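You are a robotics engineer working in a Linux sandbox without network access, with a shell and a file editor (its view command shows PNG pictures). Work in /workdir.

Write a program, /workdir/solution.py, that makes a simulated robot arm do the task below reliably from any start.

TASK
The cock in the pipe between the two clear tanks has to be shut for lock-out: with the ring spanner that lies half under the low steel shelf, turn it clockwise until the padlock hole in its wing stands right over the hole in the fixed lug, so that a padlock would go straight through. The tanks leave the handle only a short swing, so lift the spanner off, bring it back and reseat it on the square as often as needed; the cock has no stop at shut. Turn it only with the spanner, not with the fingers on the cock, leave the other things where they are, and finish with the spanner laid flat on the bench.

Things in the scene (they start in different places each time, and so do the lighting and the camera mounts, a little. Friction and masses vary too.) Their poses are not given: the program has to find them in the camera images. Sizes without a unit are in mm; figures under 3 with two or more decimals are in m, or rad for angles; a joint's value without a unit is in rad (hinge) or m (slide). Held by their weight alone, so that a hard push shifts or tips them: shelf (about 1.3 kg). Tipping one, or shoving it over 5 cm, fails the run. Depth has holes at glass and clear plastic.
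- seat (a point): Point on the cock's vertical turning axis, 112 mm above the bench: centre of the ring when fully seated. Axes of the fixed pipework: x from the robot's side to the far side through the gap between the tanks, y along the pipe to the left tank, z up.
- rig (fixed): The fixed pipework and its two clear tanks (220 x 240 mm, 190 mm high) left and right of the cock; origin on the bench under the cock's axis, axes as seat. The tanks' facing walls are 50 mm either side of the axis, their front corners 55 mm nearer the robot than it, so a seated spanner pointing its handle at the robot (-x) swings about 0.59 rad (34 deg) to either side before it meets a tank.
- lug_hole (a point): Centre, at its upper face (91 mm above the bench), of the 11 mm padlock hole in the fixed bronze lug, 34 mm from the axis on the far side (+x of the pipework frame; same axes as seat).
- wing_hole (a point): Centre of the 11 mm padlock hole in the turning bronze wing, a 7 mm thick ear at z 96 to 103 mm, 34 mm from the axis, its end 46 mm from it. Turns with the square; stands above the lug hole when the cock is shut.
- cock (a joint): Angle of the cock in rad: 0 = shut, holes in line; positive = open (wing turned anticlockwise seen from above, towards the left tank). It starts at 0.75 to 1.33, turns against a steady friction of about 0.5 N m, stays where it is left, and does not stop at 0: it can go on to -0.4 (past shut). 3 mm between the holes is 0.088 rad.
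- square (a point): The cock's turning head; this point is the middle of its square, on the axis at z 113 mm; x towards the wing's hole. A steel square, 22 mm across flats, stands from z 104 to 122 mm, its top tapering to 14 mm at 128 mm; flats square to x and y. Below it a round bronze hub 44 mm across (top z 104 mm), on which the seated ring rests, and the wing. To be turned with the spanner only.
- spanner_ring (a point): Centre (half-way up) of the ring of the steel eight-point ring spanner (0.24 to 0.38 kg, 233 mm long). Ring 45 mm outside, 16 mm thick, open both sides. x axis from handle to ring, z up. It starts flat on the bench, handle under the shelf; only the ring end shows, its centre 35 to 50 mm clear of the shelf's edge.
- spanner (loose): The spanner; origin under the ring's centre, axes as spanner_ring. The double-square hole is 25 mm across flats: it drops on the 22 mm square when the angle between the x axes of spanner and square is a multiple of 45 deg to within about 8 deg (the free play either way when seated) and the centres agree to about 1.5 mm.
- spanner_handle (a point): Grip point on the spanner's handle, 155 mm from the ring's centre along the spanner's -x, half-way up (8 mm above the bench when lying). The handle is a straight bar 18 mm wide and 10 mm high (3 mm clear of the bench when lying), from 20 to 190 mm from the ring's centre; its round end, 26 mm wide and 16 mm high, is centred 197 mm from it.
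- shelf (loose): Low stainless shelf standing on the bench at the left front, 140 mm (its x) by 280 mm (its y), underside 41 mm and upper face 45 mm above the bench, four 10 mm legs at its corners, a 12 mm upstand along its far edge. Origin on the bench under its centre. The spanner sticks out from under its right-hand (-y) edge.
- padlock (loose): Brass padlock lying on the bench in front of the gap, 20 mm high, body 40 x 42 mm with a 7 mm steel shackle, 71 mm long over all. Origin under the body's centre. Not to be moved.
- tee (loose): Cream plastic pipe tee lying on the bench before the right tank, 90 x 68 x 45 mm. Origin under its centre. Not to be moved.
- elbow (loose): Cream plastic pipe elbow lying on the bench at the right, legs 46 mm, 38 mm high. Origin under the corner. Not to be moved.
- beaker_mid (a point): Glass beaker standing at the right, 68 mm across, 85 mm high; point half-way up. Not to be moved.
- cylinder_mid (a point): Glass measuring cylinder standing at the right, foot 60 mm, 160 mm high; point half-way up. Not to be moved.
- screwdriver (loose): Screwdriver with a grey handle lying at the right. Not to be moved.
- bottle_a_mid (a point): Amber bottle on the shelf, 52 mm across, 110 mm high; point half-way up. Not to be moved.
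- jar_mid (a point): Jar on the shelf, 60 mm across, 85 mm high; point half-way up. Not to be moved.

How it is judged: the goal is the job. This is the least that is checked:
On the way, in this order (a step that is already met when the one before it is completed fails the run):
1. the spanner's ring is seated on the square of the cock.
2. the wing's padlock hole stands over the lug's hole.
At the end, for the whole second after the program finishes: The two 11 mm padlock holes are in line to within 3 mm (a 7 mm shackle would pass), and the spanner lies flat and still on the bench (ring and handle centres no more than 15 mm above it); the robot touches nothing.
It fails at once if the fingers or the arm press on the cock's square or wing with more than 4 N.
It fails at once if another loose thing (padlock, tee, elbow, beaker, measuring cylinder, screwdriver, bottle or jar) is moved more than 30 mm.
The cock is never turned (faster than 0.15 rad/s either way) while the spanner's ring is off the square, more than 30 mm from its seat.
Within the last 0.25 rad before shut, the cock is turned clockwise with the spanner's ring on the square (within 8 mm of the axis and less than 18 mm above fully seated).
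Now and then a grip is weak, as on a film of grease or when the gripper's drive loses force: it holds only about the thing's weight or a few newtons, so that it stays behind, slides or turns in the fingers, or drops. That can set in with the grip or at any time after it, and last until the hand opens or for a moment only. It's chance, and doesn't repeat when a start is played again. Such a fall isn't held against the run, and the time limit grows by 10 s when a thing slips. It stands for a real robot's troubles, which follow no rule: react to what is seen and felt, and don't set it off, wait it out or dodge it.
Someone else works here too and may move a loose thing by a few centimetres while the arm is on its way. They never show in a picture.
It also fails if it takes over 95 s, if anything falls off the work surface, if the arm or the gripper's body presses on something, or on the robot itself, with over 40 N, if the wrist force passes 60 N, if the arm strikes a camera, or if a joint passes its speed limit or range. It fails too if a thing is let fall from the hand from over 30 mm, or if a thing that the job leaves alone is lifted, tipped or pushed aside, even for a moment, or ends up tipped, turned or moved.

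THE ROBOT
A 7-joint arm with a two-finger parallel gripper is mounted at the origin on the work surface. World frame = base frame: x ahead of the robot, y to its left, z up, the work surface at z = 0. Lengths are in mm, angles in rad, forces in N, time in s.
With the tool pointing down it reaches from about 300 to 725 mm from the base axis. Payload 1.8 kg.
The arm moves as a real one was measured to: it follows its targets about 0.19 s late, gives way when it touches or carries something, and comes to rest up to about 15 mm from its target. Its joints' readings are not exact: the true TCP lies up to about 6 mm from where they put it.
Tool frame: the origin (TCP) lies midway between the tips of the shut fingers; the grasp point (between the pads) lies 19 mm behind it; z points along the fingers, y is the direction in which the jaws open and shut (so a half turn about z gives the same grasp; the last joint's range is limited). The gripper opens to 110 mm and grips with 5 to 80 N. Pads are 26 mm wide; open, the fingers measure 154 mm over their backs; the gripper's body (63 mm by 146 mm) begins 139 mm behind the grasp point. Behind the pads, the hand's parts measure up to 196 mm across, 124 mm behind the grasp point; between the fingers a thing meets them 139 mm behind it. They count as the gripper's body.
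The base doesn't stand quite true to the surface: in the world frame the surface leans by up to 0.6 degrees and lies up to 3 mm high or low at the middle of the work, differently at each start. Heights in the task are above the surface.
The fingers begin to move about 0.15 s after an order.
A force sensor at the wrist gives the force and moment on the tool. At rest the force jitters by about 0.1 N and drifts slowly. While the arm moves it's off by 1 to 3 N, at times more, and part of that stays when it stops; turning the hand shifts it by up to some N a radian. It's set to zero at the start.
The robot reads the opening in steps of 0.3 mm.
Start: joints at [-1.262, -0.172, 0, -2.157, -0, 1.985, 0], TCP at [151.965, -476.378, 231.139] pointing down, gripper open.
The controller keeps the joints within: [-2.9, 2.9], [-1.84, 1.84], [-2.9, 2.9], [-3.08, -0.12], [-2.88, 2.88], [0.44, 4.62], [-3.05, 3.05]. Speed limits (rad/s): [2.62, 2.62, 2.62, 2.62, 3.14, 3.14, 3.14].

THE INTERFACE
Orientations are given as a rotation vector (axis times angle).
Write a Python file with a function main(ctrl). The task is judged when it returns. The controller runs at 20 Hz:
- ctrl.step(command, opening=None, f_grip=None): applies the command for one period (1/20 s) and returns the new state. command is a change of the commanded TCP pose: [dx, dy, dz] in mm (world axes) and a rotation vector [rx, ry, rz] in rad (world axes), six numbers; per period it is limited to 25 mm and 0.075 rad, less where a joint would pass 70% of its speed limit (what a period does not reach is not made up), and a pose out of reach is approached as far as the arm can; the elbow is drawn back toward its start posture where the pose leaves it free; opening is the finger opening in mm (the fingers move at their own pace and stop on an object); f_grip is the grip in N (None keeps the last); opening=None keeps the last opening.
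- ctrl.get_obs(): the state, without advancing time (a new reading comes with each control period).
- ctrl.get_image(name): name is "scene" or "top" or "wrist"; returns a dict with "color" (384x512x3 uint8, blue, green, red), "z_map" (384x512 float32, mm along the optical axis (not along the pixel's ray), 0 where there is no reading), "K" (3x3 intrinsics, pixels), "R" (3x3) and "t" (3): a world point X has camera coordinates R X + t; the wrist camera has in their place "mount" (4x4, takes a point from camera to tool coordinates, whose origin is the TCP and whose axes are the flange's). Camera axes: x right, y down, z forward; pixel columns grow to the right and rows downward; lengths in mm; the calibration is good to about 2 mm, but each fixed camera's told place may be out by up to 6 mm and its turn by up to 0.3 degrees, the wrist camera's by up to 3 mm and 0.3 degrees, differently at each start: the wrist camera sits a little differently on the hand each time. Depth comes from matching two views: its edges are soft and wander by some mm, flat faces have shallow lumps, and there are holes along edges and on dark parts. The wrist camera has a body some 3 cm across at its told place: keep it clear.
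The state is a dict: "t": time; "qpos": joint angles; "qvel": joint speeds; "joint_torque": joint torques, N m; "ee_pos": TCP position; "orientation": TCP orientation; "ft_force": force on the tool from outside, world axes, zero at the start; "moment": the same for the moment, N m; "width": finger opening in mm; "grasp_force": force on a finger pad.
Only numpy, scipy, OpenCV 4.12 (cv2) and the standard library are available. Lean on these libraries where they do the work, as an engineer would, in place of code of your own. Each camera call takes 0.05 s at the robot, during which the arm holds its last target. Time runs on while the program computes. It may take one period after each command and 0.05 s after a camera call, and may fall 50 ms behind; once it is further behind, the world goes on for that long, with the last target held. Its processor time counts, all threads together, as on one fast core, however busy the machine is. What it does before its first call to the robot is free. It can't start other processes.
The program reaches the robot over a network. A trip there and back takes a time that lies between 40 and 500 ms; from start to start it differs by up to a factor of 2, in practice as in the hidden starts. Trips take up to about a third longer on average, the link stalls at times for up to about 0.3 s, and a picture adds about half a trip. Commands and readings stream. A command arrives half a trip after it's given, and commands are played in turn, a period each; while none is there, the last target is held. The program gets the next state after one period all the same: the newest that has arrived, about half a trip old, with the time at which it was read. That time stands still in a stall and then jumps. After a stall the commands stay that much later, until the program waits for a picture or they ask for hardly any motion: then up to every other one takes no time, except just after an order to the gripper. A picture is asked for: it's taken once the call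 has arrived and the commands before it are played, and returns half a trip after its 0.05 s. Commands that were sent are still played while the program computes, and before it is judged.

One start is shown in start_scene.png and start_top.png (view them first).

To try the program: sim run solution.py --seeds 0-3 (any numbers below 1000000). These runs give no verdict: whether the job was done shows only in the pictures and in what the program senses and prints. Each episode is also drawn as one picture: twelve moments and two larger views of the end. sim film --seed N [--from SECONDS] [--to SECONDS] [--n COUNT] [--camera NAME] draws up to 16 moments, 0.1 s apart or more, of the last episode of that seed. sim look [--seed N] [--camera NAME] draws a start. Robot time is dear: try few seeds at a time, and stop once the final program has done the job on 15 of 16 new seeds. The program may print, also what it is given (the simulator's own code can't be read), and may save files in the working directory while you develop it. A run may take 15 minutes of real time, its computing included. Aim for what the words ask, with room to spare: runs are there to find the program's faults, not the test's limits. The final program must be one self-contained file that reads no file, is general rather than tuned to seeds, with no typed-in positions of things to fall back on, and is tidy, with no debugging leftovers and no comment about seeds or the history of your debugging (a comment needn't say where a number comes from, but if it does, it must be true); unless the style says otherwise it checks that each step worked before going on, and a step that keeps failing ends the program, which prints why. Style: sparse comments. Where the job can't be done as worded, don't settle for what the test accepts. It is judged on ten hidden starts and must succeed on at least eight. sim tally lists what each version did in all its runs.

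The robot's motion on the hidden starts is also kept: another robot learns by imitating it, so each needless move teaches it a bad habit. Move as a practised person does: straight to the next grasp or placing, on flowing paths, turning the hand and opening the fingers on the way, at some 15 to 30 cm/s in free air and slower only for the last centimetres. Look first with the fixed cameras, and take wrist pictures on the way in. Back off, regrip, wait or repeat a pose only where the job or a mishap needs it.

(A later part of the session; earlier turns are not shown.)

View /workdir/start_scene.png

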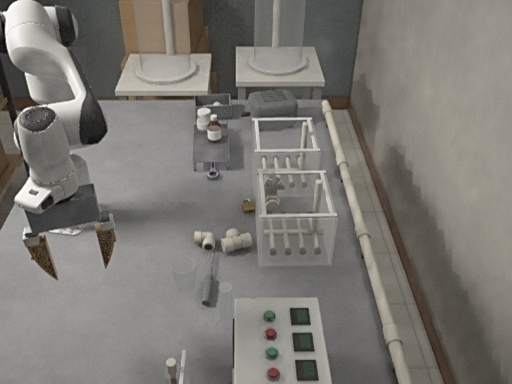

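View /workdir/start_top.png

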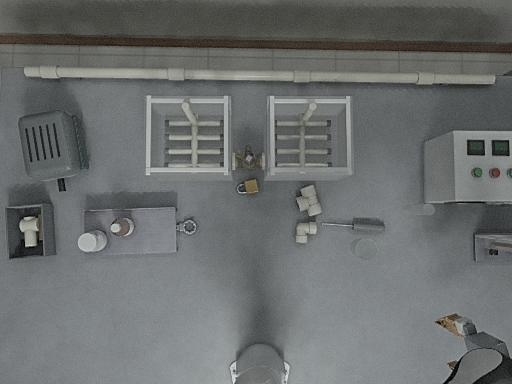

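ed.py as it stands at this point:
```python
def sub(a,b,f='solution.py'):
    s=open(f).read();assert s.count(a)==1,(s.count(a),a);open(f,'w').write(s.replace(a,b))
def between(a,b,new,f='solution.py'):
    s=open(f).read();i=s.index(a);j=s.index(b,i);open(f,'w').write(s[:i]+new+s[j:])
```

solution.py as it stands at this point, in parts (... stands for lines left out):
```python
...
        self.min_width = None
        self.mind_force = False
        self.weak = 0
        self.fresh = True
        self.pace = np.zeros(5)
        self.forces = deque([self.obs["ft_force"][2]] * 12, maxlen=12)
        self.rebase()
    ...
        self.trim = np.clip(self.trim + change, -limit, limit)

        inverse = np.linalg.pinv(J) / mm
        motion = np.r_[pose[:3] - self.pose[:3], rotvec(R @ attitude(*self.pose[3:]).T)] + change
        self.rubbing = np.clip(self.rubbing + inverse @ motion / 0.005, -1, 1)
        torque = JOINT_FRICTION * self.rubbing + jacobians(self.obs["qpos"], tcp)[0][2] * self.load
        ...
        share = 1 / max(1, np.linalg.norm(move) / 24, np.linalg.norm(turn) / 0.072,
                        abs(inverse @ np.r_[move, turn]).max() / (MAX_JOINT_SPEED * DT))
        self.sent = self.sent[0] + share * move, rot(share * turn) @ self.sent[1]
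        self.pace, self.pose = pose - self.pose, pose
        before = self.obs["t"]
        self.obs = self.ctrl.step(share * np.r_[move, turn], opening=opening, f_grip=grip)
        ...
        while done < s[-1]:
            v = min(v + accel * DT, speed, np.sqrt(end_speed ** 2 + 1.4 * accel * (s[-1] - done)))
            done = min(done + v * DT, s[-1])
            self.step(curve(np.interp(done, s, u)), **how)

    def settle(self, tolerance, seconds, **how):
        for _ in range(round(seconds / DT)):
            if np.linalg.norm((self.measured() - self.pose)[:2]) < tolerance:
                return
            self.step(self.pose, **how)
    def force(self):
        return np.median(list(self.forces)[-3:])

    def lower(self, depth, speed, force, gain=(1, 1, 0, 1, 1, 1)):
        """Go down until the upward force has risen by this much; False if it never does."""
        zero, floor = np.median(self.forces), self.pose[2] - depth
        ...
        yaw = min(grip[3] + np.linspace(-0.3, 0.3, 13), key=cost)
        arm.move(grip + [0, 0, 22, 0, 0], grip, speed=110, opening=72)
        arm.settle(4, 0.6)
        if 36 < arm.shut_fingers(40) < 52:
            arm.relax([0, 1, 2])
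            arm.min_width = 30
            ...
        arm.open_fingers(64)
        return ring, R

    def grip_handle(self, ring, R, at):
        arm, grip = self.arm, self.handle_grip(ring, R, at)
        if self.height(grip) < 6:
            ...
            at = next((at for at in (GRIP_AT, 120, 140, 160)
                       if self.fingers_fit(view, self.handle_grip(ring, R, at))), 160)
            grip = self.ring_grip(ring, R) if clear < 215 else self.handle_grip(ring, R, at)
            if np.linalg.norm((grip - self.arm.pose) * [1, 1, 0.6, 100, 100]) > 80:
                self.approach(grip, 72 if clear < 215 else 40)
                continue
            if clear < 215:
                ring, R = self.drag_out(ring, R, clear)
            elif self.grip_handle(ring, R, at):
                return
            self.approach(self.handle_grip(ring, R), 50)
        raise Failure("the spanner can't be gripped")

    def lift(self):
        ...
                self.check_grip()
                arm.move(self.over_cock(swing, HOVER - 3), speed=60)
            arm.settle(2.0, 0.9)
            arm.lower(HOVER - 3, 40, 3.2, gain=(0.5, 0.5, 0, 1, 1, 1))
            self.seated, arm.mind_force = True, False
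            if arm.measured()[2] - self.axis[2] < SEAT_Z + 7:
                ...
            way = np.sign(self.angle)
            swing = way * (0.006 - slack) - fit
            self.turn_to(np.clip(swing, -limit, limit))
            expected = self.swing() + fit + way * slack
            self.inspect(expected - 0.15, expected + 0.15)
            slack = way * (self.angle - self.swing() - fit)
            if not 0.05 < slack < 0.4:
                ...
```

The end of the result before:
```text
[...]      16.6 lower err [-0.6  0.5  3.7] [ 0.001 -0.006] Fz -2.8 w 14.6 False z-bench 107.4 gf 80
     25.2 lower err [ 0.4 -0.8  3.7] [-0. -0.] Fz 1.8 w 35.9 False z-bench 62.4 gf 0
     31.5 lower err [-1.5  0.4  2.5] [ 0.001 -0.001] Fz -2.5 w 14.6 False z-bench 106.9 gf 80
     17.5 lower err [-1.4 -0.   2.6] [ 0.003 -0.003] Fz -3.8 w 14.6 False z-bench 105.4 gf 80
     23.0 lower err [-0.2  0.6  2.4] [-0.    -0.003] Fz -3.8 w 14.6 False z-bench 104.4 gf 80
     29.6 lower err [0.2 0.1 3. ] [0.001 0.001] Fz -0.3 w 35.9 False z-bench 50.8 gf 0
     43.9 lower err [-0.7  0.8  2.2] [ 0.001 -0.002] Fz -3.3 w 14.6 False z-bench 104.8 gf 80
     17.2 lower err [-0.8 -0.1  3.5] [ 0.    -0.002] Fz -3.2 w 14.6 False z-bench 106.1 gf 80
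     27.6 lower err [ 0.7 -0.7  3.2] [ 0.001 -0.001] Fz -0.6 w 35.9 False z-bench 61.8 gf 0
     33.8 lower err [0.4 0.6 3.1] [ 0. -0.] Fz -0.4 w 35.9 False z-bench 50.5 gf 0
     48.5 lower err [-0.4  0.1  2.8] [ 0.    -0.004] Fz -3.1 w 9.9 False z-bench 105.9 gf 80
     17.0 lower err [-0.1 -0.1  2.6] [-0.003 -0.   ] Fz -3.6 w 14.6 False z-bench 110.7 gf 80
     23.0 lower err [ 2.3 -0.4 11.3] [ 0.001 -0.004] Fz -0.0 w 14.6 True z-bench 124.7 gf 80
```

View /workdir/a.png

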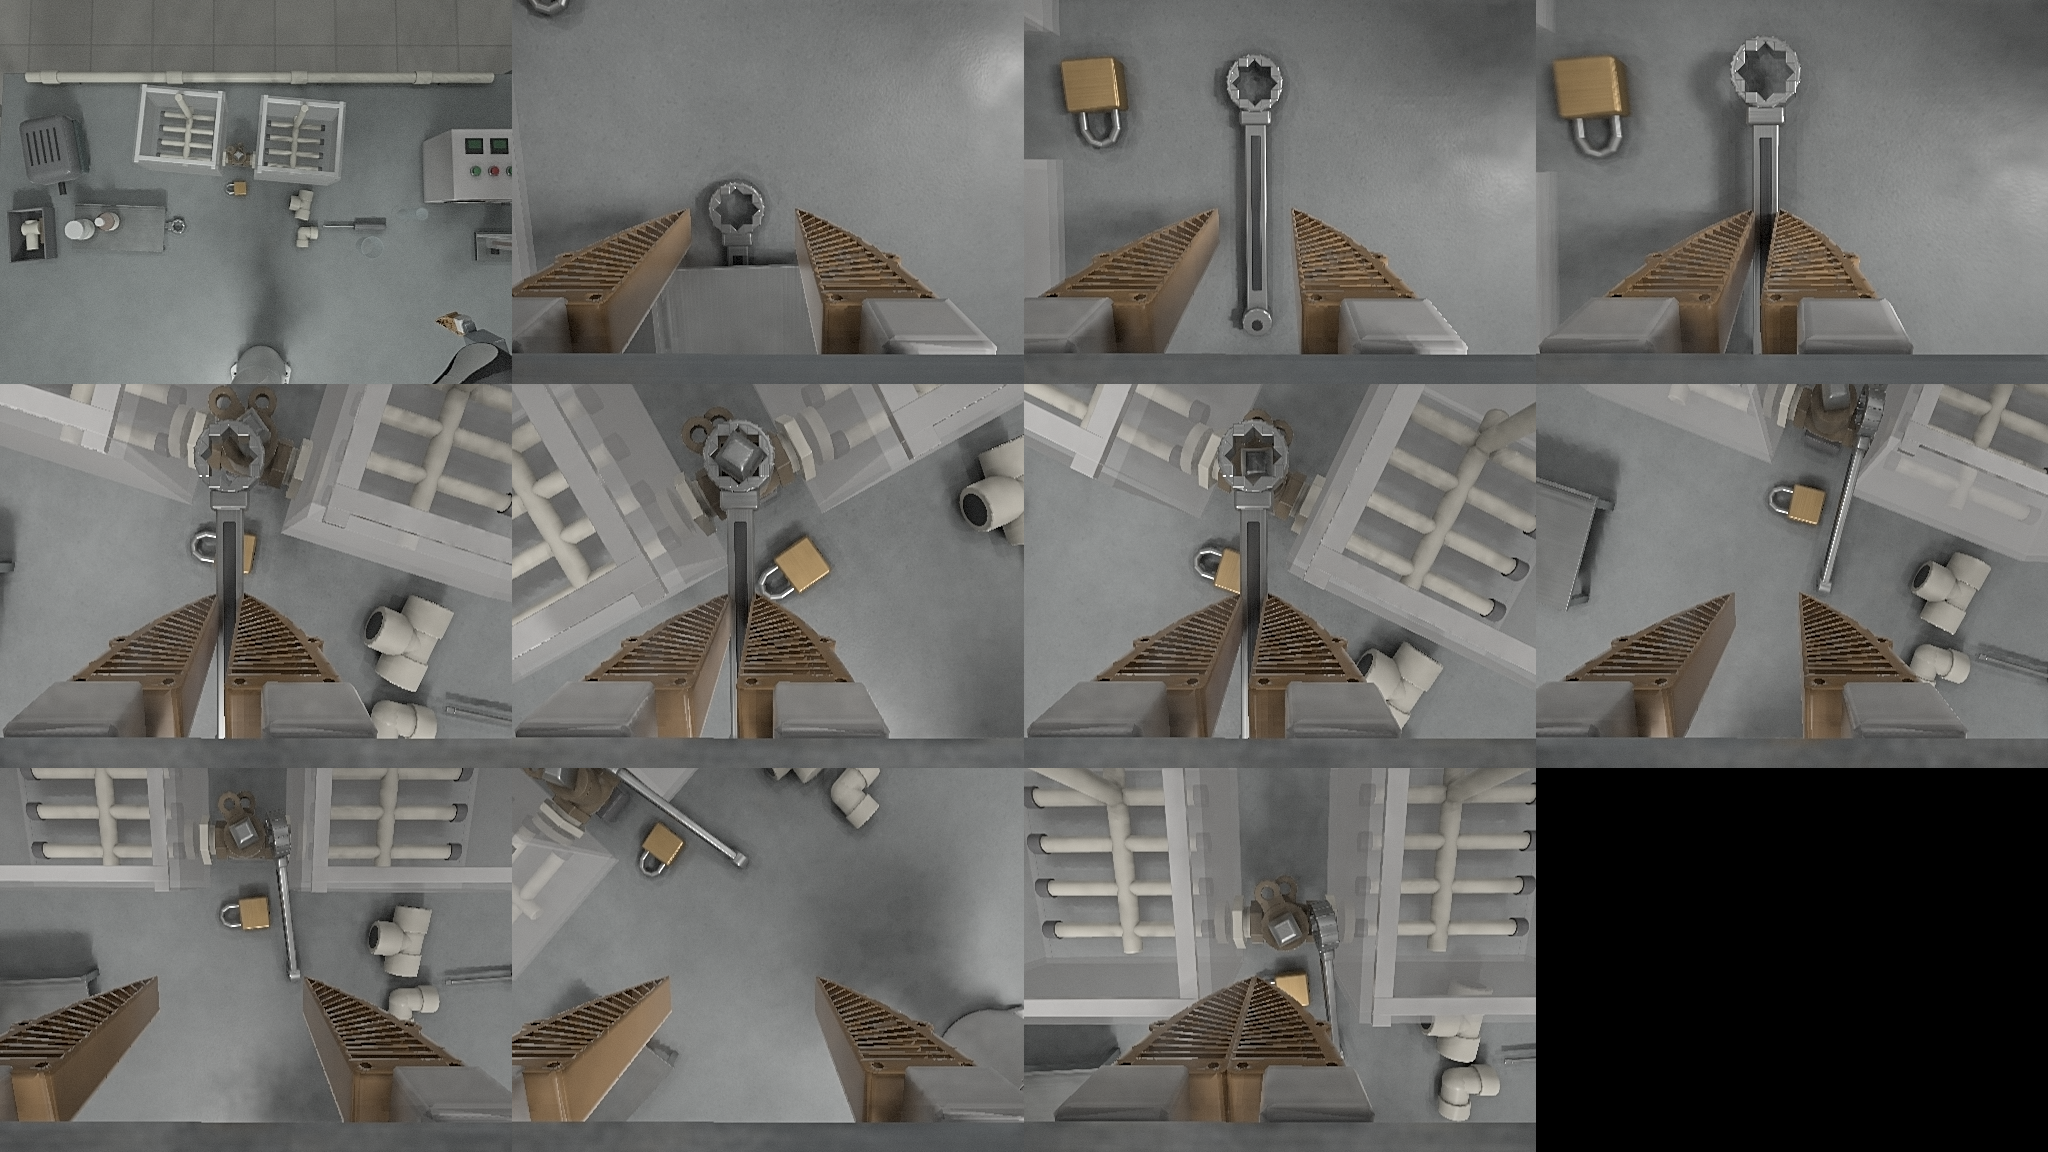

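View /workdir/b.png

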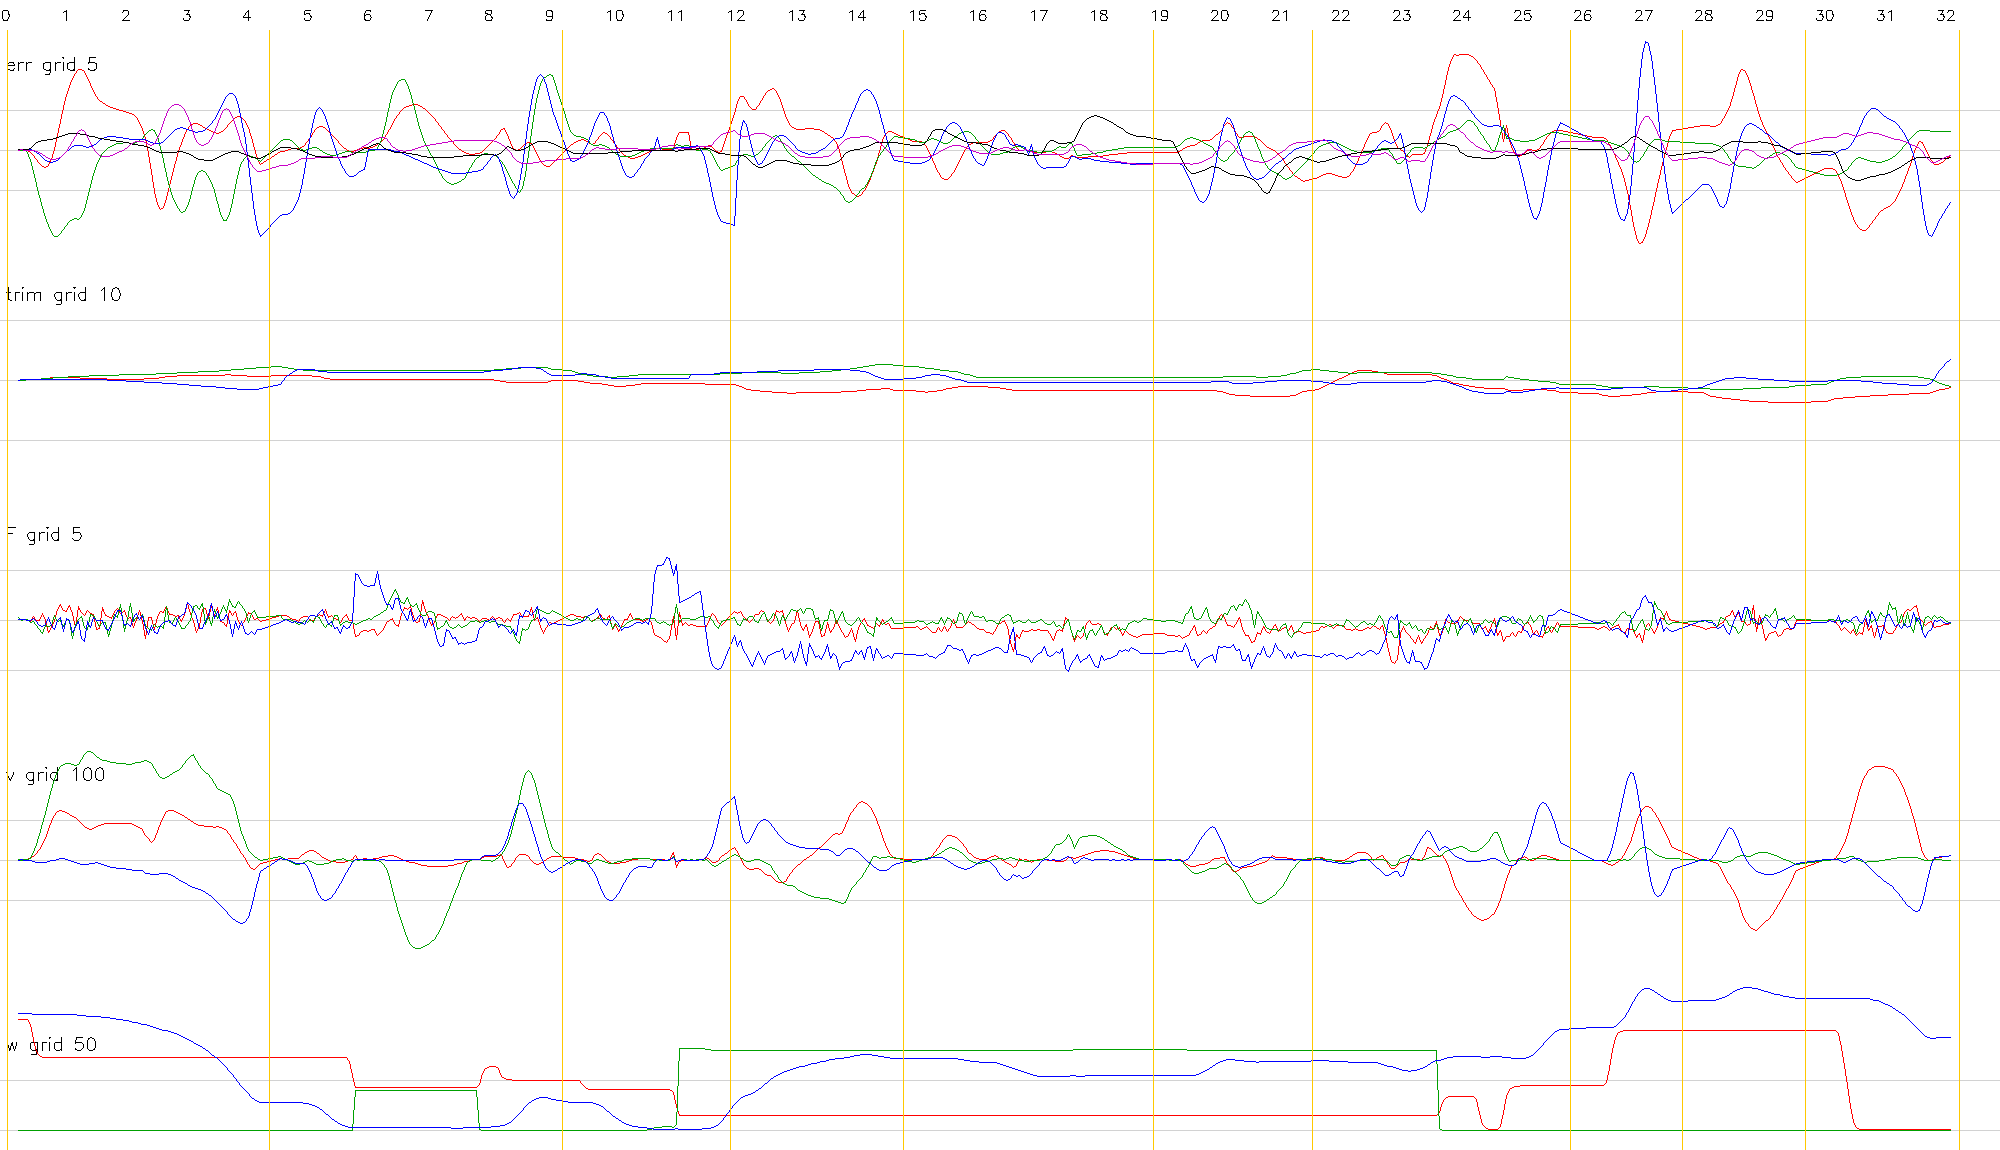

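```bash
cd /workdir; sed -n 4,22p log15.txt | cut -c1-190; cat > e9.py <<'E'
from ed import *
between('    def lower(self','    def relax','''    def lower(self, depth, speed, force, gain=(1, 1, 0, 1, 1, 1), patience=0):
        """Go down until the upward force has risen by this much for more than patience periods."""
        zero, floor = np.median(self.forces), self.pose[2] - depth
        for _ in range(int(depth / speed / DT) + patience + 18):
            blocked = self.force() - zero > force
            patience -= blocked
            if patience < 0 or (self.pose[2] == floor and self.measured()[2] < floor + 4):
                return
            z = self.pose[2] if blocked else max(floor, self.pose[2] - speed * DT)
            self.step([*self.pose[:2], z, *self.pose[3:]], np.array(gain))

''')
sub("arm.lower(HOVER - 3, 40, 3.2, gain=(0.5, 0.5, 0, 1, 1, 1))","arm.lower(HOVER - 3, 38, 3.5, gain=(0.7, 0.7, 0, 1, 1, 1), patience=12)")
sub("attitude(*self.pose[3:]).T)] + change","attitude(*self.pose[3:]).T)] + 2 * change")
sub("        self.pace, self.pose =","        self.behind = share < 0.6\n        self.pace, self.pose =")
sub("        self.fresh = True\n","        self.fresh, self.behind = True, False\n")
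sub('''            self.step(curve(np.interp(done, s, u)), **how)
''','''            self.step(curve(np.interp(done, s, u)), **how)
            for _ in range(5):
                if self.behind:
                    self.step(self.pose, **how)
''')
sub('''            expected = self.swing() + fit + way * slack
            self.inspect(expected - 0.15, expected + 0.15)''','''            self.angle = self.swing() + fit + way * slack
            self.inspect(self.angle - 0.15, self.angle + 0.15)''')
between('''        if 36 < arm.shut_fingers(40)''','    def grip_handle','''        out = False
        if 36 < arm.shut_fingers(40) < 52:
            arm.relax([0, 1, 2])
            arm.min_width = 30
            try:
                arm.move([*(mouth + 235 * heading(yaw))[:2], arm.pose[2] + 2, yaw, 0], speed=200, gain=0)
                arm.hold(0.2, gain=0)
                ring, R, out = np.array([*arm.measured()[:2], ring[2]]), attitude(yaw), True
            except Slip:
                print("the ring slipped out of the fingers")
                ring = np.array([*arm.measured()[:2], ring[2]]) - 30 * heading(yaw)
        arm.open_fingers(64)
        if out:
            self.approach(self.handle_grip(ring, R), 50)
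        else:
            self.approach(self.ring_grip(ring, R), 72)
        return ring, R

''')
sub('''            if np.linalg.norm((grip - self.arm.pose) * [1, 1, 0.6, 100, 100]) > 80:
                self.approach(grip, 72 if clear < 215 else 40)
                continue
            if clear < 215:
                ring, R = self.drag_out(ring, R, clear)
            elif self.grip_handle(ring, R, at):
                return
            self.approach(self.handle_grip(ring, R), 50)
''','''            if np.linalg.norm((grip - self.arm.pose) * [1, 1, 0.6, 100, 100]) > 80:
                self.approach(grip, 72 if clear < 215 else 40)
            elif clear < 215:
                ring, R = self.drag_out(ring, R, clear)
            elif self.grip_handle(ring, R, at):
                return
            else:
                self.approach(grip, 50)
''')
E
python3 e9.py; sed -n '/^# -* motion/,$p' solution.py
```

```text
      4.3 sight_spanner err [-2.6 -2.8 -8.6] [-0.004 -0.012] Fz -1.0 w 72.1 (array([442.2, 258.3,  12. ]), array([-1.558, -0.013]))
      4.3 clearance_from_shelf err [-2.6 -2.8 -8.6] [-0.004 -0.012] Fz -1.0 w 72.1 40.520753336970564 z-bench 49.4 gf 0
      5.4 settle err [-0.3 -1.5  8. ] [-0.004 -0.003] Fz 0.3 w 72.1 
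      5.9 shut_fingers err [-0.3 -0.8 -2.7] [0.003 0.003] Fz 2.5 w 41.8 41.756 z-bench 3.3 gf 40
      7.8 drag_out err [ 1.5  0.7 -0.7] [-0.     0.006] Fz 0.2 w 58.7 
      9.0 sight_spanner err [-1.2  5.3  1.1] [ 0.003 -0.009] Fz 0.6 w 49.9 (array([450.2,  70.5,   9. ]), array([-1.56 , -0.011]))
      9.0 clearance_from_shelf err [-1.2  5.3  1.1] [ 0.003 -0.009] Fz 0.6 w 49.9 inf z-bench 59.0 gf 0
     10.8 lower err [0.4 0.3 5.8] [-0. -0.] Fz 2.5 w 40.0 True z-bench -3.2 gf 3
     11.3 shut_fingers err [2.2 0.6 0.2] [0.    0.001] Fz 2.3 w 10.2 10.22 z-bench -3.0 gf 80
     11.3 grip_handle err [0.1 0.  0.3] [0.    0.001] Fz 2.3 w 10.2 
     11.5 lift raised Slip('the grip has gone weak') tip [100.2   0.   -4. ] gf 15
    the grip has gone weak: taking a new grip
     13.7 press_down err [0. 0. 0.] [ 0.002 -0.003] Fz -2.3 w 9.9 
     13.7 set_aside err [0. 0. 0.] [ 0.002 -0.003] Fz -2.3 w 9.9 
     14.7 let_go err [  0.3  -3.5 -15. ] [-0.002  0.011] Fz 0.7 w 44.1 
     15.1 sight_spanner err [ 2.4 -1.7  5.2] [-0.002  0.008] Fz 1.2 w 44.1 (array([444.4,  40. ,   8.3]), array([-1.291, -0.007]))
     15.1 clearance_from_shelf err [ 2.4 -1.7  5.2] [-0.002  0.008] Fz 1.2 w 44.1 inf z-bench 69.2 gf 0
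     16.8 lower err [-1.2  0.8  6.4] [-0.    -0.003] Fz 3.2 w 40.0 True z-bench -2.6 gf 3
     17.3 shut_fingers err [1.4 1.4 0.5] [-0.002 -0.003] Fz 1.5 w 9.9 9.927999999999999 z-bench -2.1 gf 80
# ---------------------------------------------------------------- motion

FLIP = np.diag([1.0, -1.0, -1.0])   # hand axes (x ahead, z up) to tool axes
LINKS = [(0, 333, 0), (0, 0, -1), (0, 316, 1), (82.5, 0, 1), (-82.5, 384, -1), (0, 0, 1), (88, 0, 1)]
JOINT_SPRING = np.diag([40.0, 30, 50, 25, 35, 25, 10])
FLANGE_SPRING = np.diag([400.0, 400, 400, 15, 15, 15])
MAX_JOINT_SPEED = 1.4
JOINT_FRICTION = np.array([0, 0.95, 0, 0.72, 0.5, 0.66, 0.26])


def jacobians(q, point):
    """Jacobians in m and rad of a point on the hand and of the flange."""
    R, p, axes, origins = np.eye(3), np.zeros(3), [], []
    for (a, d, twist), angle in zip(LINKS, q):
        ca, c, s = 1 - abs(twist), np.cos(angle), np.sin(angle)
        p = p + R @ [a, -d * twist, d * ca]
        R = R @ np.array([[c, -s, 0], [s * ca, c * ca, -twist], [s * twist, c * twist, ca]])
        axes.append(R[:, 2])
        origins.append(p)
    axes, origins = np.array(axes), np.array(origins)
    return [np.hstack([np.cross(axes, (x - origins) / 1000), axes]).T for x in (point, p + 107 * R[:, 2])]


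class Arm:
    """Steers a point fixed in the hand along poses (x, y, z, yaw, pitch), offsetting friction and sag."""

    def __init__(self, ctrl):
        self.ctrl = ctrl
        self.obs = ctrl.get_obs()
        self.sent = self.hand()
        self.tip = np.zeros(3)
        self.pose = self.measured()
        self.trim, self.offset, self.rubbing = np.zeros(6), np.zeros(6), np.zeros(7)
        self.load = 0.0
        self.min_width = None
        self.mind_force = False
        self.weak = 0
        self.fresh, self.behind = True, False
        self.pace = np.zeros(5)
        self.forces = deque([self.obs["ft_force"][2]] * 12, maxlen=12)
        self.rebase()

    def hand(self):
        return np.array(self.obs["ee_pos"]), rot(self.obs["orientation"]) @ FLIP

    def measured(self):
        tcp, R = self.hand()
        return np.array([*(tcp + R @ self.tip), *angles(R)])

    def rebase(self):
        self.recent = deque([self.pose] * 3, maxlen=3)
        self.expected = self.pose.copy()

    def steer(self, tip):
        """Make another point of the hand the steered one, without moving."""
        lever = attitude(*self.pose[3:]) @ np.subtract(tip, self.tip)
        self.pose = self.pose + [*lever, 0, 0]
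        for v in (self.trim, self.offset):
            v[:3] += np.cross(v[3:], lever)
        self.tip = np.array(tip, float)
        self.rebase()

    def step(self, pose, gain=1.0, opening=None, grip=None):
        """One period; gain weights the position feedback, by axis if it has six parts."""
        pose = np.array(pose, float)
        tcp, R_now = self.hand()
        point, R = tcp + R_now @ self.tip, attitude(*pose[3:])
        self.expected += 0.3 * (self.recent[0] - self.expected)
        self.recent.append(pose)
        R_expected = attitude(*self.expected[3:])
        error = np.r_[self.expected[:3] - point, rotvec(R_expected @ R_now.T)]
        mm = np.repeat([1000.0, 1], 3)
        J, flange = jacobians(self.obs["qpos"], point)
        lead = np.r_[pose[:3] - self.expected[:3], rotvec(R @ R_expected.T)]
        lead = np.maximum(abs(lead), 0.3 * abs(J @ self.obs["qvel"]) * mm) / np.repeat([10, 0.04], 3)
        change = 1.6 * DT * self.fresh * gain * error / (1 + lead ** 2 + 0.1 * lead @ lead)
        limit = np.repeat([25, 0.12], 3)
        self.trim = np.clip(self.trim + change, -limit, limit)

        inverse = np.linalg.pinv(J) / mm
        motion = np.r_[pose[:3] - self.pose[:3], rotvec(R @ attitude(*self.pose[3:]).T)] + 2 * change
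        self.rubbing = np.clip(self.rubbing + inverse @ motion / 0.005, -1, 1)
        torque = JOINT_FRICTION * self.rubbing + jacobians(self.obs["qpos"], tcp)[0][2] * self.load
        give = J @ np.linalg.solve(JOINT_SPRING + flange.T @ FLANGE_SPRING @ flange, torque) * mm
        self.offset += 0.4 * (give - self.offset)

        extra = self.trim + self.offset
        R = rot(extra[3:]) @ R
        move, turn = pose[:3] + extra[:3] - R @ self.tip - self.sent[0], rotvec(R @ self.sent[1].T)
        share = 1 / max(1, np.linalg.norm(move) / 24, np.linalg.norm(turn) / 0.072,
                        abs(inverse @ np.r_[move, turn]).max() / (MAX_JOINT_SPEED * DT))
        self.sent = self.sent[0] + share * move, rot(share * turn) @ self.sent[1]
        self.behind = share < 0.6
        self.pace, self.pose = pose - self.pose, pose
        before = self.obs["t"]
        self.obs = self.ctrl.step(share * np.r_[move, turn], opening=opening, f_grip=grip)
        self.fresh = self.obs["t"] > before
        self.forces.append(self.obs["ft_force"][2])
        if self.min_width and self.obs["width"] < self.min_width:
            self.min_width = None
            raise Slip("the spanner has left the fingers")
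        self.weak = self.weak + 1 if self.obs["grasp_force"] < WEAK else 0
        if self.min_width and self.mind_force and self.weak > 3:
            self.mind_force = False
            raise Slip("the grip has gone weak")

    def hold(self, seconds, **how):
        for _ in range(round(seconds / DT)):
            self.step(self.pose, **how)

    def move(self, *poses, speed=260.0, spin=1.1, end_speed=0.0, **how):
        """Follow the Bezier curve through these control poses with smooth speed changes."""
        def length(d):
            return np.linalg.norm(d * np.repeat([1, speed / spin], [3, 2]), axis=-1)

        curve = BPoly(np.array([self.pose, *poses], float)[:, None], [0, 1])
        u = np.linspace(0, 1, 120)
        s = np.r_[0, np.cumsum(length(np.diff(curve(u), axis=0)) + 1e-6)]
        accel, done = 2.2 * speed, 0.0
        v = min(speed, length(self.pace) / DT)
        while done < s[-1]:
            v = min(v + accel * DT, speed, np.sqrt(end_speed ** 2 + 1.4 * accel * (s[-1] - done)))
            done = min(done + v * DT, s[-1])
            self.step(curve(np.interp(done, s, u)), **how)
            for _ in range(5):
                if self.behind:
                    self.step(self.pose, **how)

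    def settle(self, tolerance, seconds, **how):
        for _ in range(round(seconds / DT)):
            if np.linalg.norm((self.measured() - self.pose)[:2]) < tolerance:
                return
            self.step(self.pose, **how)

    def force(self):
        return np.median(list(self.forces)[-3:])

    def lower(self, depth, speed, force, gain=(1, 1, 0, 1, 1, 1), patience=0):
        """Go down until the upward force has risen by this much for more than patience periods."""
        zero, floor = np.median(self.forces), self.pose[2] - depth
        for _ in range(int(depth / speed / DT) + patience + 18):
            blocked = self.force() - zero > force
            patience -= blocked
            if patience < 0 or (self.pose[2] == floor and self.measured()[2] < floor + 4):
                return
            z = self.pose[2] if blocked else max(floor, self.pose[2] - speed * DT)
            self.step([*self.pose[:2], z, *self.pose[3:]], np.array(gain))

    def relax(self, axes):
        """Take the measured pose as the target along these axes."""
        self.pose = self.pose.copy()
        self.pose[axes] = self.measured()[axes]
        self.rebase()

    def shut_fingers(self, grip):
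        self.hold(0.3, gain=0, opening=0, grip=grip)
        for _ in range(30):
            width = self.obs["width"]
            self.hold(0.1, gain=0)
            if abs(self.obs["width"] - width) < 0.5 and (self.obs["grasp_force"] > 0.5 or width < 3):
                break
        return self.obs["width"]

    def open_fingers(self, opening):
        self.min_width, self.mind_force, self.load = None, False, 0.0
        clear = min(self.obs["width"] + 8, opening - 2)
        for _ in range(30):
            self.step(self.pose, gain=0, opening=opening)
            if self.obs["width"] > clear:
                break

    def speed(self):
        twist = jacobians(self.obs["qpos"], self.obs["ee_pos"])[0] @ self.obs["qvel"]
        return np.linalg.norm(twist * np.repeat([1000, 200], 3))

    def look_from_above(self):
        image = self.ctrl.get_image("top")
        return View(image, image["R"], image["t"])

    def look(self, speed, **how):
        """A wrist picture, taken once the hand has slowed to this speed."""
        for _ in range(16):
            if self.speed() < speed and np.linalg.norm(self.expected - self.pose) < speed / 4:
                break
            self.step(self.pose, **how)
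        t0, (p0, R0) = self.obs["t"], self.hand()
        image = self.ctrl.get_image("wrist")
        self.obs = self.ctrl.get_obs()
        p1, R1 = self.hand()
        share = 1 - PICTURE_AGE / max(self.obs["t"] - t0, PICTURE_AGE)
        tcp, R = p0 + share * (p1 - p0), rot(share * rotvec(R1 @ R0.T)) @ R0
        self.rebase()
        camera = (R @ FLIP @ image["mount"][:3, :3]).T
        view = View(image, camera, -camera @ (tcp + R @ FLIP @ image["mount"][:3, 3]))
        return view, tcp, R


# ---------------------------------------------------------------- the job

class Job:
    def __init__(self, ctrl):
        self.arm = Arm(ctrl)
        self.angle = None       # of the cock, once seen
        self.droop = -LEAN      # pitch of the spanner in the hand
        self.slack_error = 0.0
        self.seated = self.shut = False

    def survey(self):
        for _ in range(TRIES):
            view = self.arm.look_from_above()
            self.bench = fit_bench(view, np.zeros(3))
            rig, shelf = find_rig(view, self.bench), find_shelf(view, self.bench)
            if rig and shelf:
                break
        else:
            raise Failure("the top camera does not show the tanks and the shelf")
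        self.axis, self.rig_yaw = rig
        self.shelf, self.shelf_yaw = shelf
        origin, R = on_bench(self.bench, self.shelf + 42 * heading(self.shelf_yaw), self.shelf_yaw)
        x = search_spanner((view.points - origin) @ R, 55, [-0.2, 0, 0.2], 5)
        ring = origin + R @ [x[0], x[1], 8]
        h = view.grid[..., 2] - plane_z(self.bench, view.grid)
        blocked = cv2.morphologyEx((~view.valid | (h > 9)).astype(np.uint8), cv2.MORPH_OPEN, np.ones((3, 3))) > 0
        floor = view.eye + view.rays * (-view.eye[2] / view.rays[..., 2:])
        things = np.where(view.valid[..., None], view.grid, floor)[blocked]
        self.things = cKDTree(things[np.linalg.norm(things[:, :2] - ring[:2], axis=1) > 40, :2])
        return ring, R

    def room(self, xy):
        return np.minimum(self.things.query(xy, distance_upper_bound=150)[0], 150)

    def in_rig(self, points):
        return (points - self.axis) @ attitude(self.rig_yaw)

    def height(self, points):
        return points[..., 2] - plane_z(self.bench, points)

    def sight_spanner(self, ring, R):
        """Look for the spanner near where it should be: on the bench, else at any slope."""
        view, tcp, _ = self.arm.look(60)
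        self.bench = fit_bench(view, self.bench)
        found = find_spanner(view, *on_bench(self.bench, ring, angles(R)[0]), 75, np.linspace(-0.4, 0.4, 11))
        if found:
            return view, found
        p = view.points[::2]
        height, rig, shelf = self.height(p), self.in_rig(p), (p - self.shelf) @ attitude(self.shelf_yaw)
        loose = ((height > 8) & (height < 140) & (p[:, 2] < tcp[2] - 10) & (p[:, 0] > 150)
                 & ((rig[:, 0] < -60) | ((abs(rig[:, 1]) < 45) & (rig[:, 0] < -25)))
                 & ((shelf[:, 0] > 10) | (abs(shelf[:, 1]) > 85))
                 & (np.linalg.norm((p - ring + GRIP_AT * R[:, 0])[:, :2], axis=1) < 260))
        for frame in find_bars(p[loose]):
            found = find_spanner(view, *frame, 160, [0, np.pi])
            if found:
                break
        return view, found

    def hunt_spanner(self, ring, R):
        """The same, looking from higher up if need be."""
        view, found = self.sight_spanner(ring, R)
        for back, turn in ((125, 0), (260, -0.8)):
            if not found:
                spot = self.axis - back * heading(self.rig_yaw) + 260 * UP
                self.arm.move([*self.arm.pose[:2], spot[2] + 40, *self.arm.pose[3:]],
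                              [*spot, self.rig_yaw + turn, 0], opening=100)
                view, found = self.sight_spanner(ring, R)
        if not found:
            raise Failure("the spanner is not to be seen")
        return view, *found

    def clearance_from_shelf(self, view, ring, R):
        """How far behind the ring the shelf begins to cover the spanner."""
        p = (view.points - ring) @ R
        shelf = (view.points - self.shelf) @ attitude(self.shelf_yaw)
        flat = (abs(p[:, 2] - 37) < 5) & (abs(p[:, 1]) < 16) & (p[:, 0] < 0) & (shelf[:, 0] < 50)
        if flat.sum() > 80:
            return -np.percentile(p[flat, 0], 97)
        return np.inf

    @staticmethod
    def ring_grip(ring, R):
        return np.array([*(ring - 2 * UP), angles(R)[0], 0])

    @staticmethod
    def handle_grip(ring, R, at=GRIP_AT):
        yaw, pitch = angles(R)
        return np.array([*(ring - R @ [at, 0, 7]), yaw, min(pitch + LEAN, 0.62)])

    def fingers_fit(self, view, grip):
        """Whether the open fingers have room beside the handle and keep off the tanks."""
        R = attitude(*grip[3:])
< truncated lines 310-318 >
...ening):
        """Come to 55 mm over a grip, from wherever the hand is."""
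        arm = self.arm
        start, goal = arm.pose, grip + [0, 0, 55, 0, 0]
        first, last = start + (goal - start) * 0.25, goal.copy()
        first[2] = max(start[2], goal[2] + 10)
        if start[2] > goal[2]:
            last[2] += min(np.linalg.norm(start[:2] - goal[:2]) / 3, 150)
        arm.move(first, last, goal, spin=1.1 if goal[4] < 0.3 else 0.6, end_speed=25, opening=opening)

    def drag_out(self, ring, R, clear):
        """Slide the spanner out by its ring, steering clear of things; returns where it should be."""
        arm, grip = self.arm, self.ring_grip(ring, R)
        mouth = ring - clear * heading(grip[3])

        def cost(yaw):
            path = [(mouth + d * heading(yaw))[:2] for d in (150, 190, 235)]
            return 100 * abs(yaw - grip[3]) + 2 * max(80 - self.room(path).min(), 0)

        yaw = min(grip[3] + np.linspace(-0.3, 0.3, 13), key=cost)
        arm.move(grip + [0, 0, 22, 0, 0], grip, speed=110, opening=72)
        arm.settle(4, 0.6)
        out = False
        if 36 < arm.shut_fingers(40) < 52:
            arm.relax([0, 1, 2])
            arm.min_width = 30
            try:
                arm.move([*(mouth + 235 * heading(yaw))[:2], arm.pose[2] + 2, yaw, 0], speed=200, gain=0)
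                arm.hold(0.2, gain=0)
                ring, R, out = np.array([*arm.measured()[:2], ring[2]]), attitude(yaw), True
            except Slip:
                print("the ring slipped out of the fingers")
                ring = np.array([*arm.measured()[:2], ring[2]]) - 30 * heading(yaw)
        arm.open_fingers(64)
        if out:
            self.approach(self.handle_grip(ring, R), 50)
        else:
            self.approach(self.ring_grip(ring, R), 72)
        return ring, R

    def grip_handle(self, ring, R, at):
        arm, grip = self.arm, self.handle_grip(ring, R, at)
        if self.height(grip) < 6:
            arm.move(grip + [0, 0, 28, 0, 0], grip + [0, 0, 10, 0, 0], speed=110, end_speed=25, opening=40)
            arm.lower(20, 25, 2)
        else:
            arm.move(grip + [0, 0, 25, 0, 0], grip + [0, 0, 14, 0, 0], speed=80, end_speed=20, opening=36)
            arm.lower(17, 20, 2, gain=1)
        arm.relax([2])
        for _ in range(2):
            width = arm.shut_fingers(80)
            if 7 < width < 24 and arm.obs["grasp_force"] > WEAK:
                break
            print("no firm grip on the handle")
            arm.open_fingers(40)
            if width <= 7:
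                return False
        else:
            return False
        arm.relax([0, 1])
        arm.min_width, arm.mind_force, arm.load = 5, True, 3.0
        self.droop = angles(R)[1] - grip[4]
        arm.steer(attitude(0, self.droop) @ [at, 0, 8])
        return True

    def pick_up(self, ring, R):
        """Pull the spanner clear of the shelf if need be, and grip its handle."""
        for _ in range(2 * TRIES):
            view, ring, R = self.hunt_spanner(ring, R)
            clear = self.clearance_from_shelf(view, ring, R)
            at = next((at for at in (GRIP_AT, 120, 140, 160)
                       if self.fingers_fit(view, self.handle_grip(ring, R, at))), 160)
            grip = self.ring_grip(ring, R) if clear < 215 else self.handle_grip(ring, R, at)
            if np.linalg.norm((grip - self.arm.pose) * [1, 1, 0.6, 100, 100]) > 80:
                self.approach(grip, 72 if clear < 215 else 40)
            elif clear < 215:
                ring, R = self.drag_out(ring, R, clear)
            elif self.grip_handle(ring, R, at):
                return
            else:
                self.approach(grip, 50)
        raise Failure("the spanner can't be gripped")

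    def lift(self):
        """Raise the spanner and level it, minding the cock if the ring is in the gap."""
        arm = self.arm
        x, y, z = self.in_rig(arm.pose[:3])
        if x < -70 or abs(y) > 50:
            goal = arm.pose + [0, 0, 60, 0, 0]
            goal[4] = -self.droop
            arm.move(goal, speed=200, spin=0.6, end_speed=130)
            return
        goal = self.over_cock(np.clip(self.swing(), -0.3, 0.3), HOVER + 8, 0 if z > 105 else 80)
        goal[4] = min(goal[4], 0.5)
        first = arm.pose + [*(20 * UP - (0 if z > 105 else 35) * heading(arm.pose[3])), 0, 0]
        arm.move(first, goal, speed=80, spin=0.6)

    def over_cock(self, swing, height, short=0.0):
        ring = self.axis + (SEAT_Z + height) * UP - short * heading(self.rig_yaw + swing / 2)
        return np.array([*ring, self.rig_yaw + swing, -self.droop])

    def swing(self):
        return self.arm.measured()[3] - self.rig_yaw

    def sight_grip(self, speed):
        """A wrist picture and the ring's pose in it; the ring becomes the steered point."""
        arm = self.arm
        view, tcp, R = arm.look(speed, gain=0 if self.seated else 1)
        held = find_held_spanner(view, tcp, R)
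        if not held:
            raise Slip("the spanner is not seen in the fingers")
        ring, self.droop = held
        arm.steer([ring[0], arm.tip[1] if self.seated else ring[1], ring[2]])
        return view, tcp + R @ ring, R @ attitude(0, self.droop)

    def check_grip(self, speed=22):
        seen = self.sight_grip(speed)
        if not (-0.3 < self.droop < -0.03 and -10 < np.linalg.norm(self.arm.tip) - GRIP_AT < 11):
            raise Slip("the spanner does not lie right in the fingers")
        return seen

    def inspect(self, low, high):
        """Measure the cock, whose angle should lie in this range, and the spanner in the same picture."""
        for attempt in range(TRIES):
            view, ring, R = self.check_grip()
            cock = find_cock(view, self.axis, self.rig_yaw, np.arange(low, high + 0.01, 0.15), ring, R)
            if cock:
                self.angle = cock[1]
                if not self.seated:
                    self.axis = cock[0]
                return
            low, high = -0.4, 1.4
            if not self.seated:
                self.arm.move(self.over_cock(0.3, HOVER + 6, (18, 36, 26, 26)[attempt]), speed=80)
        raise Failure("the cock can't be made out")

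    def bring_to_cock(self):
        arm = self.arm
        goal = self.over_cock(0.3, HOVER + 5, 28)
        lifted = np.array([*arm.pose[:2], max(arm.pose[2], goal[2] - 15), *arm.pose[3:]])
        lined_up = self.over_cock(0.3, HOVER + 12, np.clip(np.linalg.norm((goal - lifted)[:2]), 28, 130))
        arm.move(lifted, lined_up, goal, speed=240, end_speed=20)
        self.inspect(*((0.75, 1.35) if self.angle is None else (self.angle, self.angle)))

    def seating_swing(self):
        """The fit of ring and square that leaves the most useful stroke."""
        swing = self.angle - np.pi / 4 * np.ceil((self.angle - SWING - 0.12) / (np.pi / 4))
        return min(swing, SWING)

    def seat(self, look):
        arm = self.arm
        for _ in range(TRIES):
            swing = self.seating_swing()
            arm.move(self.over_cock(swing, HOVER), self.over_cock(swing, HOVER - 2), speed=130, spin=1.0)
            if look:
                self.check_grip()
                arm.move(self.over_cock(swing, HOVER - 3), speed=60)
            arm.settle(2.0, 0.9)
            arm.lower(HOVER - 3, 38, 3.5, gain=(0.7, 0.7, 0, 1, 1, 1), patience=12)
            self.seated, arm.mind_force = True, False
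            if arm.measured()[2] - self.axis[2] < SEAT_Z + 7:
                arm.relax([0, 1])
                return
            self.lift_off()
            arm.move(self.over_cock(0.3, HOVER + 5, 28), speed=120)
            self.inspect(self.angle, self.angle)
            look = False
        raise Failure("the ring won't seat on the square")

    def lift_off(self):
        """Ease the ring back into its free play and raise it clear of the square."""
        arm = self.arm
        gain = np.array([0, 0, 0, 0, 0, 1])
        eased = arm.pose + [0, 0, 0, wrap(self.angle - self.swing(), np.pi / 4), 0]
        for rock in (0, 0.07, -0.07):
            clear = eased + [0, 0, 0, rock, 0]
            clear[2] = self.axis[2] + SEAT_Z + HOVER
            first = arm.pose + 0.8 * (clear - arm.pose) * [1, 1, 0, 1, 1]
            arm.move(first, clear, speed=90, spin=0.8, end_speed=35, gain=gain)
            for _ in range(16):
                if arm.measured()[2] > clear[2] - 16:
                    self.seated, arm.mind_force = False, True
                    return
                arm.step(clear, gain)
            arm.move(eased, speed=60, gain=gain)
        raise Failure("the ring is stuck on the square")

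    def turn_to(self, swing):
        arm, gain = self.arm, np.array([0, 0, 0, 0, 0, 1])
        goal = arm.pose.copy()
        goal[3] = self.rig_yaw + swing
        arm.move(goal, speed=70, spin=0.65, gain=gain)
        for _ in range(20):
            if abs(self.swing() - swing) < 0.012:
                break
            arm.step(goal, gain)

    def flex(self):
        """How far the spanner turns in the pads under load; more, the more they are squashed."""
        return np.interp(self.arm.obs["width"], [10, 14.6], [0.085, 0.038])

    def stroke(self):
        """Turn towards shut as far as the tanks allow."""
        fit = np.pi / 4 * round((self.angle - self.swing()) / (np.pi / 4))
        slack, limit = PLAY + self.flex() + self.slack_error, SWING + self.flex()
        for _ in range(TRIES):
            way = np.sign(self.angle)
            swing = way * (0.006 - slack) - fit
            self.turn_to(np.clip(swing, -limit, limit))
            self.angle = self.swing() + fit + way * slack
            self.inspect(self.angle - 0.15, self.angle + 0.15)
            slack = way * (self.angle - self.swing() - fit)
            if not 0.05 < slack < 0.4:
                raise Slip("the cock does not follow the hand")
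            self.slack_error = np.clip(slack - PLAY - self.flex(), -0.015, 0.015)
            if abs(self.angle) < SHUT or abs(swing) > limit:
                return

    def shut_cock(self):
        self.bring_to_cock()
        for strokes in range(TRIES + 1):
            if abs(self.angle) < SHUT:
                self.shut = True
                return
            self.seat(look=strokes > 0)
            self.stroke()
            self.shut = abs(self.angle) < SHUT
            self.lift_off()
        raise Failure("the wing won't come to rest over the lug")

    def free_spot(self):
        """The nearest pose for the ring at which spanner and hand are well clear of everything."""
        here = self.arm.pose
        grid = np.meshgrid(np.arange(-300, -100, 15), np.arange(-150, 200, 15), np.arange(-1.2, 1.3, 0.2))
        x, y, swing = (g.ravel() for g in grid)
        rings = (self.axis + np.c_[x, y, 0 * x] @ attitude(self.rig_yaw).T)[:, :2]
        along = np.c_[np.cos(self.rig_yaw + swing), np.sin(self.rig_yaw + swing)]
        room = np.min([self.room(rings - d * along) - half
                       for d, half in ((0, 23), (50, 15), (GRIP_AT, 40), (150, 15), (197, 13))], axis=0)
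        reach = np.linalg.norm(rings - GRIP_AT * along, axis=1)
        cost = (np.linalg.norm(rings - here[:2], axis=1) + 100 * abs(self.rig_yaw + swing - here[3])
                + 20 * np.maximum(50 - room, 0) + 20 * np.maximum(380 - reach, 0))
        i = np.argmin(cost)
        return np.array([*rings[i], plane_z(self.bench, rings[i]) + 8, self.rig_yaw + swing[i], -self.droop])

    def way_out(self):
        """A pose straight back from the gap between the tanks."""
        pose = self.arm.pose.copy()
        pose[:3] -= np.clip(self.in_rig(pose[:3])[0] + 130, 0, 130) * heading(self.rig_yaw)
        return pose

    def lay_down(self):
        arm, spot = self.arm, self.free_spot()
        above = np.array([*spot[:2], max(arm.pose[2], spot[2] + 50), *spot[3:]])
        arm.move(self.way_out(), above, spot + [0, 0, 45, 0, 0], spot + [0, 0, 22, 0, 0], speed=220, end_speed=30)
        arm.lower(40, 32, 2.5)
        arm.relax([2])
        if self.height(arm.hand()[0]) > 12:
            self.press_down()

    def press_down(self):
        """Bring the fingers to the bench, letting a tilted spanner turn flat between them."""
        arm = self.arm
        zero = min(arm.forces)
        for _ in range(100):
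            height, push = self.height(arm.hand()[0]), arm.force() - zero
            if height < 5 or push > (4 if height < 16 else 12):
                break
            back = 2.5 * heading(arm.pose[3]) if push > 2.5 and height > 45 else np.zeros(3)
            arm.step(arm.pose - [*back[:2], 3.5 if height > 40 and push < 6 else 1.5, 0, 0], gain=0)
        arm.relax([0, 1, 2])

    def set_aside(self):
        """Put down a spanner that is badly held, after getting its ring off the square."""
        arm = self.arm
        if self.seated:
            self.lift_off()
        arm.mind_force = False
        for _ in range(2):
            x, _, z = self.in_rig(arm.measured()[:3])
            if x < -45 or z > SEAT_Z + HOVER - 4:
                break
            self.lift()
            with suppress(Slip):
                self.sight_grip(60)
        here = arm.pose[:2] - np.outer([0, 50, 100, 150, 200], heading(arm.pose[3])[:2])
        if self.room(here).min() < 45:
            spot = self.free_spot()
            spot[2], spot[4] = max(arm.pose[2], spot[2] + 60), LEAN
            arm.move(self.way_out(), spot, speed=150, spin=0.7)
        self.press_down()

    def let_go(self):
        """Open the fingers and rise; returns where the spanner was last held."""
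        arm = self.arm
        pose = arm.measured()
        arm.open_fingers(44)
        arm.steer(np.zeros(3))
        arm.move([*arm.pose[:2], arm.pose[2] + 60, arm.pose[3], min(arm.pose[4], 0.2)], speed=180, spin=0.6)
        self.seated = False
        return pose[:3], attitude(pose[3])

    def run(self):
        ring, R = self.survey()
        self.approach(self.ring_grip(ring, R), 72)
        for _ in range(TRIES + 1):
            self.pick_up(ring, R)
            try:
                self.lift()
                if self.shut:
                    self.sight_grip(np.inf)
                else:
                    self.check_grip(np.inf)
                    self.shut_cock()
                self.lay_down()
            except Slip as slip:
                print(f"{slip}: taking a new grip")
                if self.arm.min_width:
                    with suppress(Slip):
                        self.set_aside()
            ring, R = self.let_go()
            if self.shut:
                _, ring, R = self.hunt_spanner(ring, R)
                if np.all(self.height(np.array([ring, ring - 155 * R[:, 0]])) < 12.5):
                    return
        raise Failure("the spanner keeps slipping")


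def main(ctrl):
    job = Job(ctrl)
    try:
        job.run()
        print(f"shut: the holes are {34 * abs(job.angle):.1f} mm apart and the spanner lies on the bench")
    except Failure as why:
        print("stopped:", why)
```

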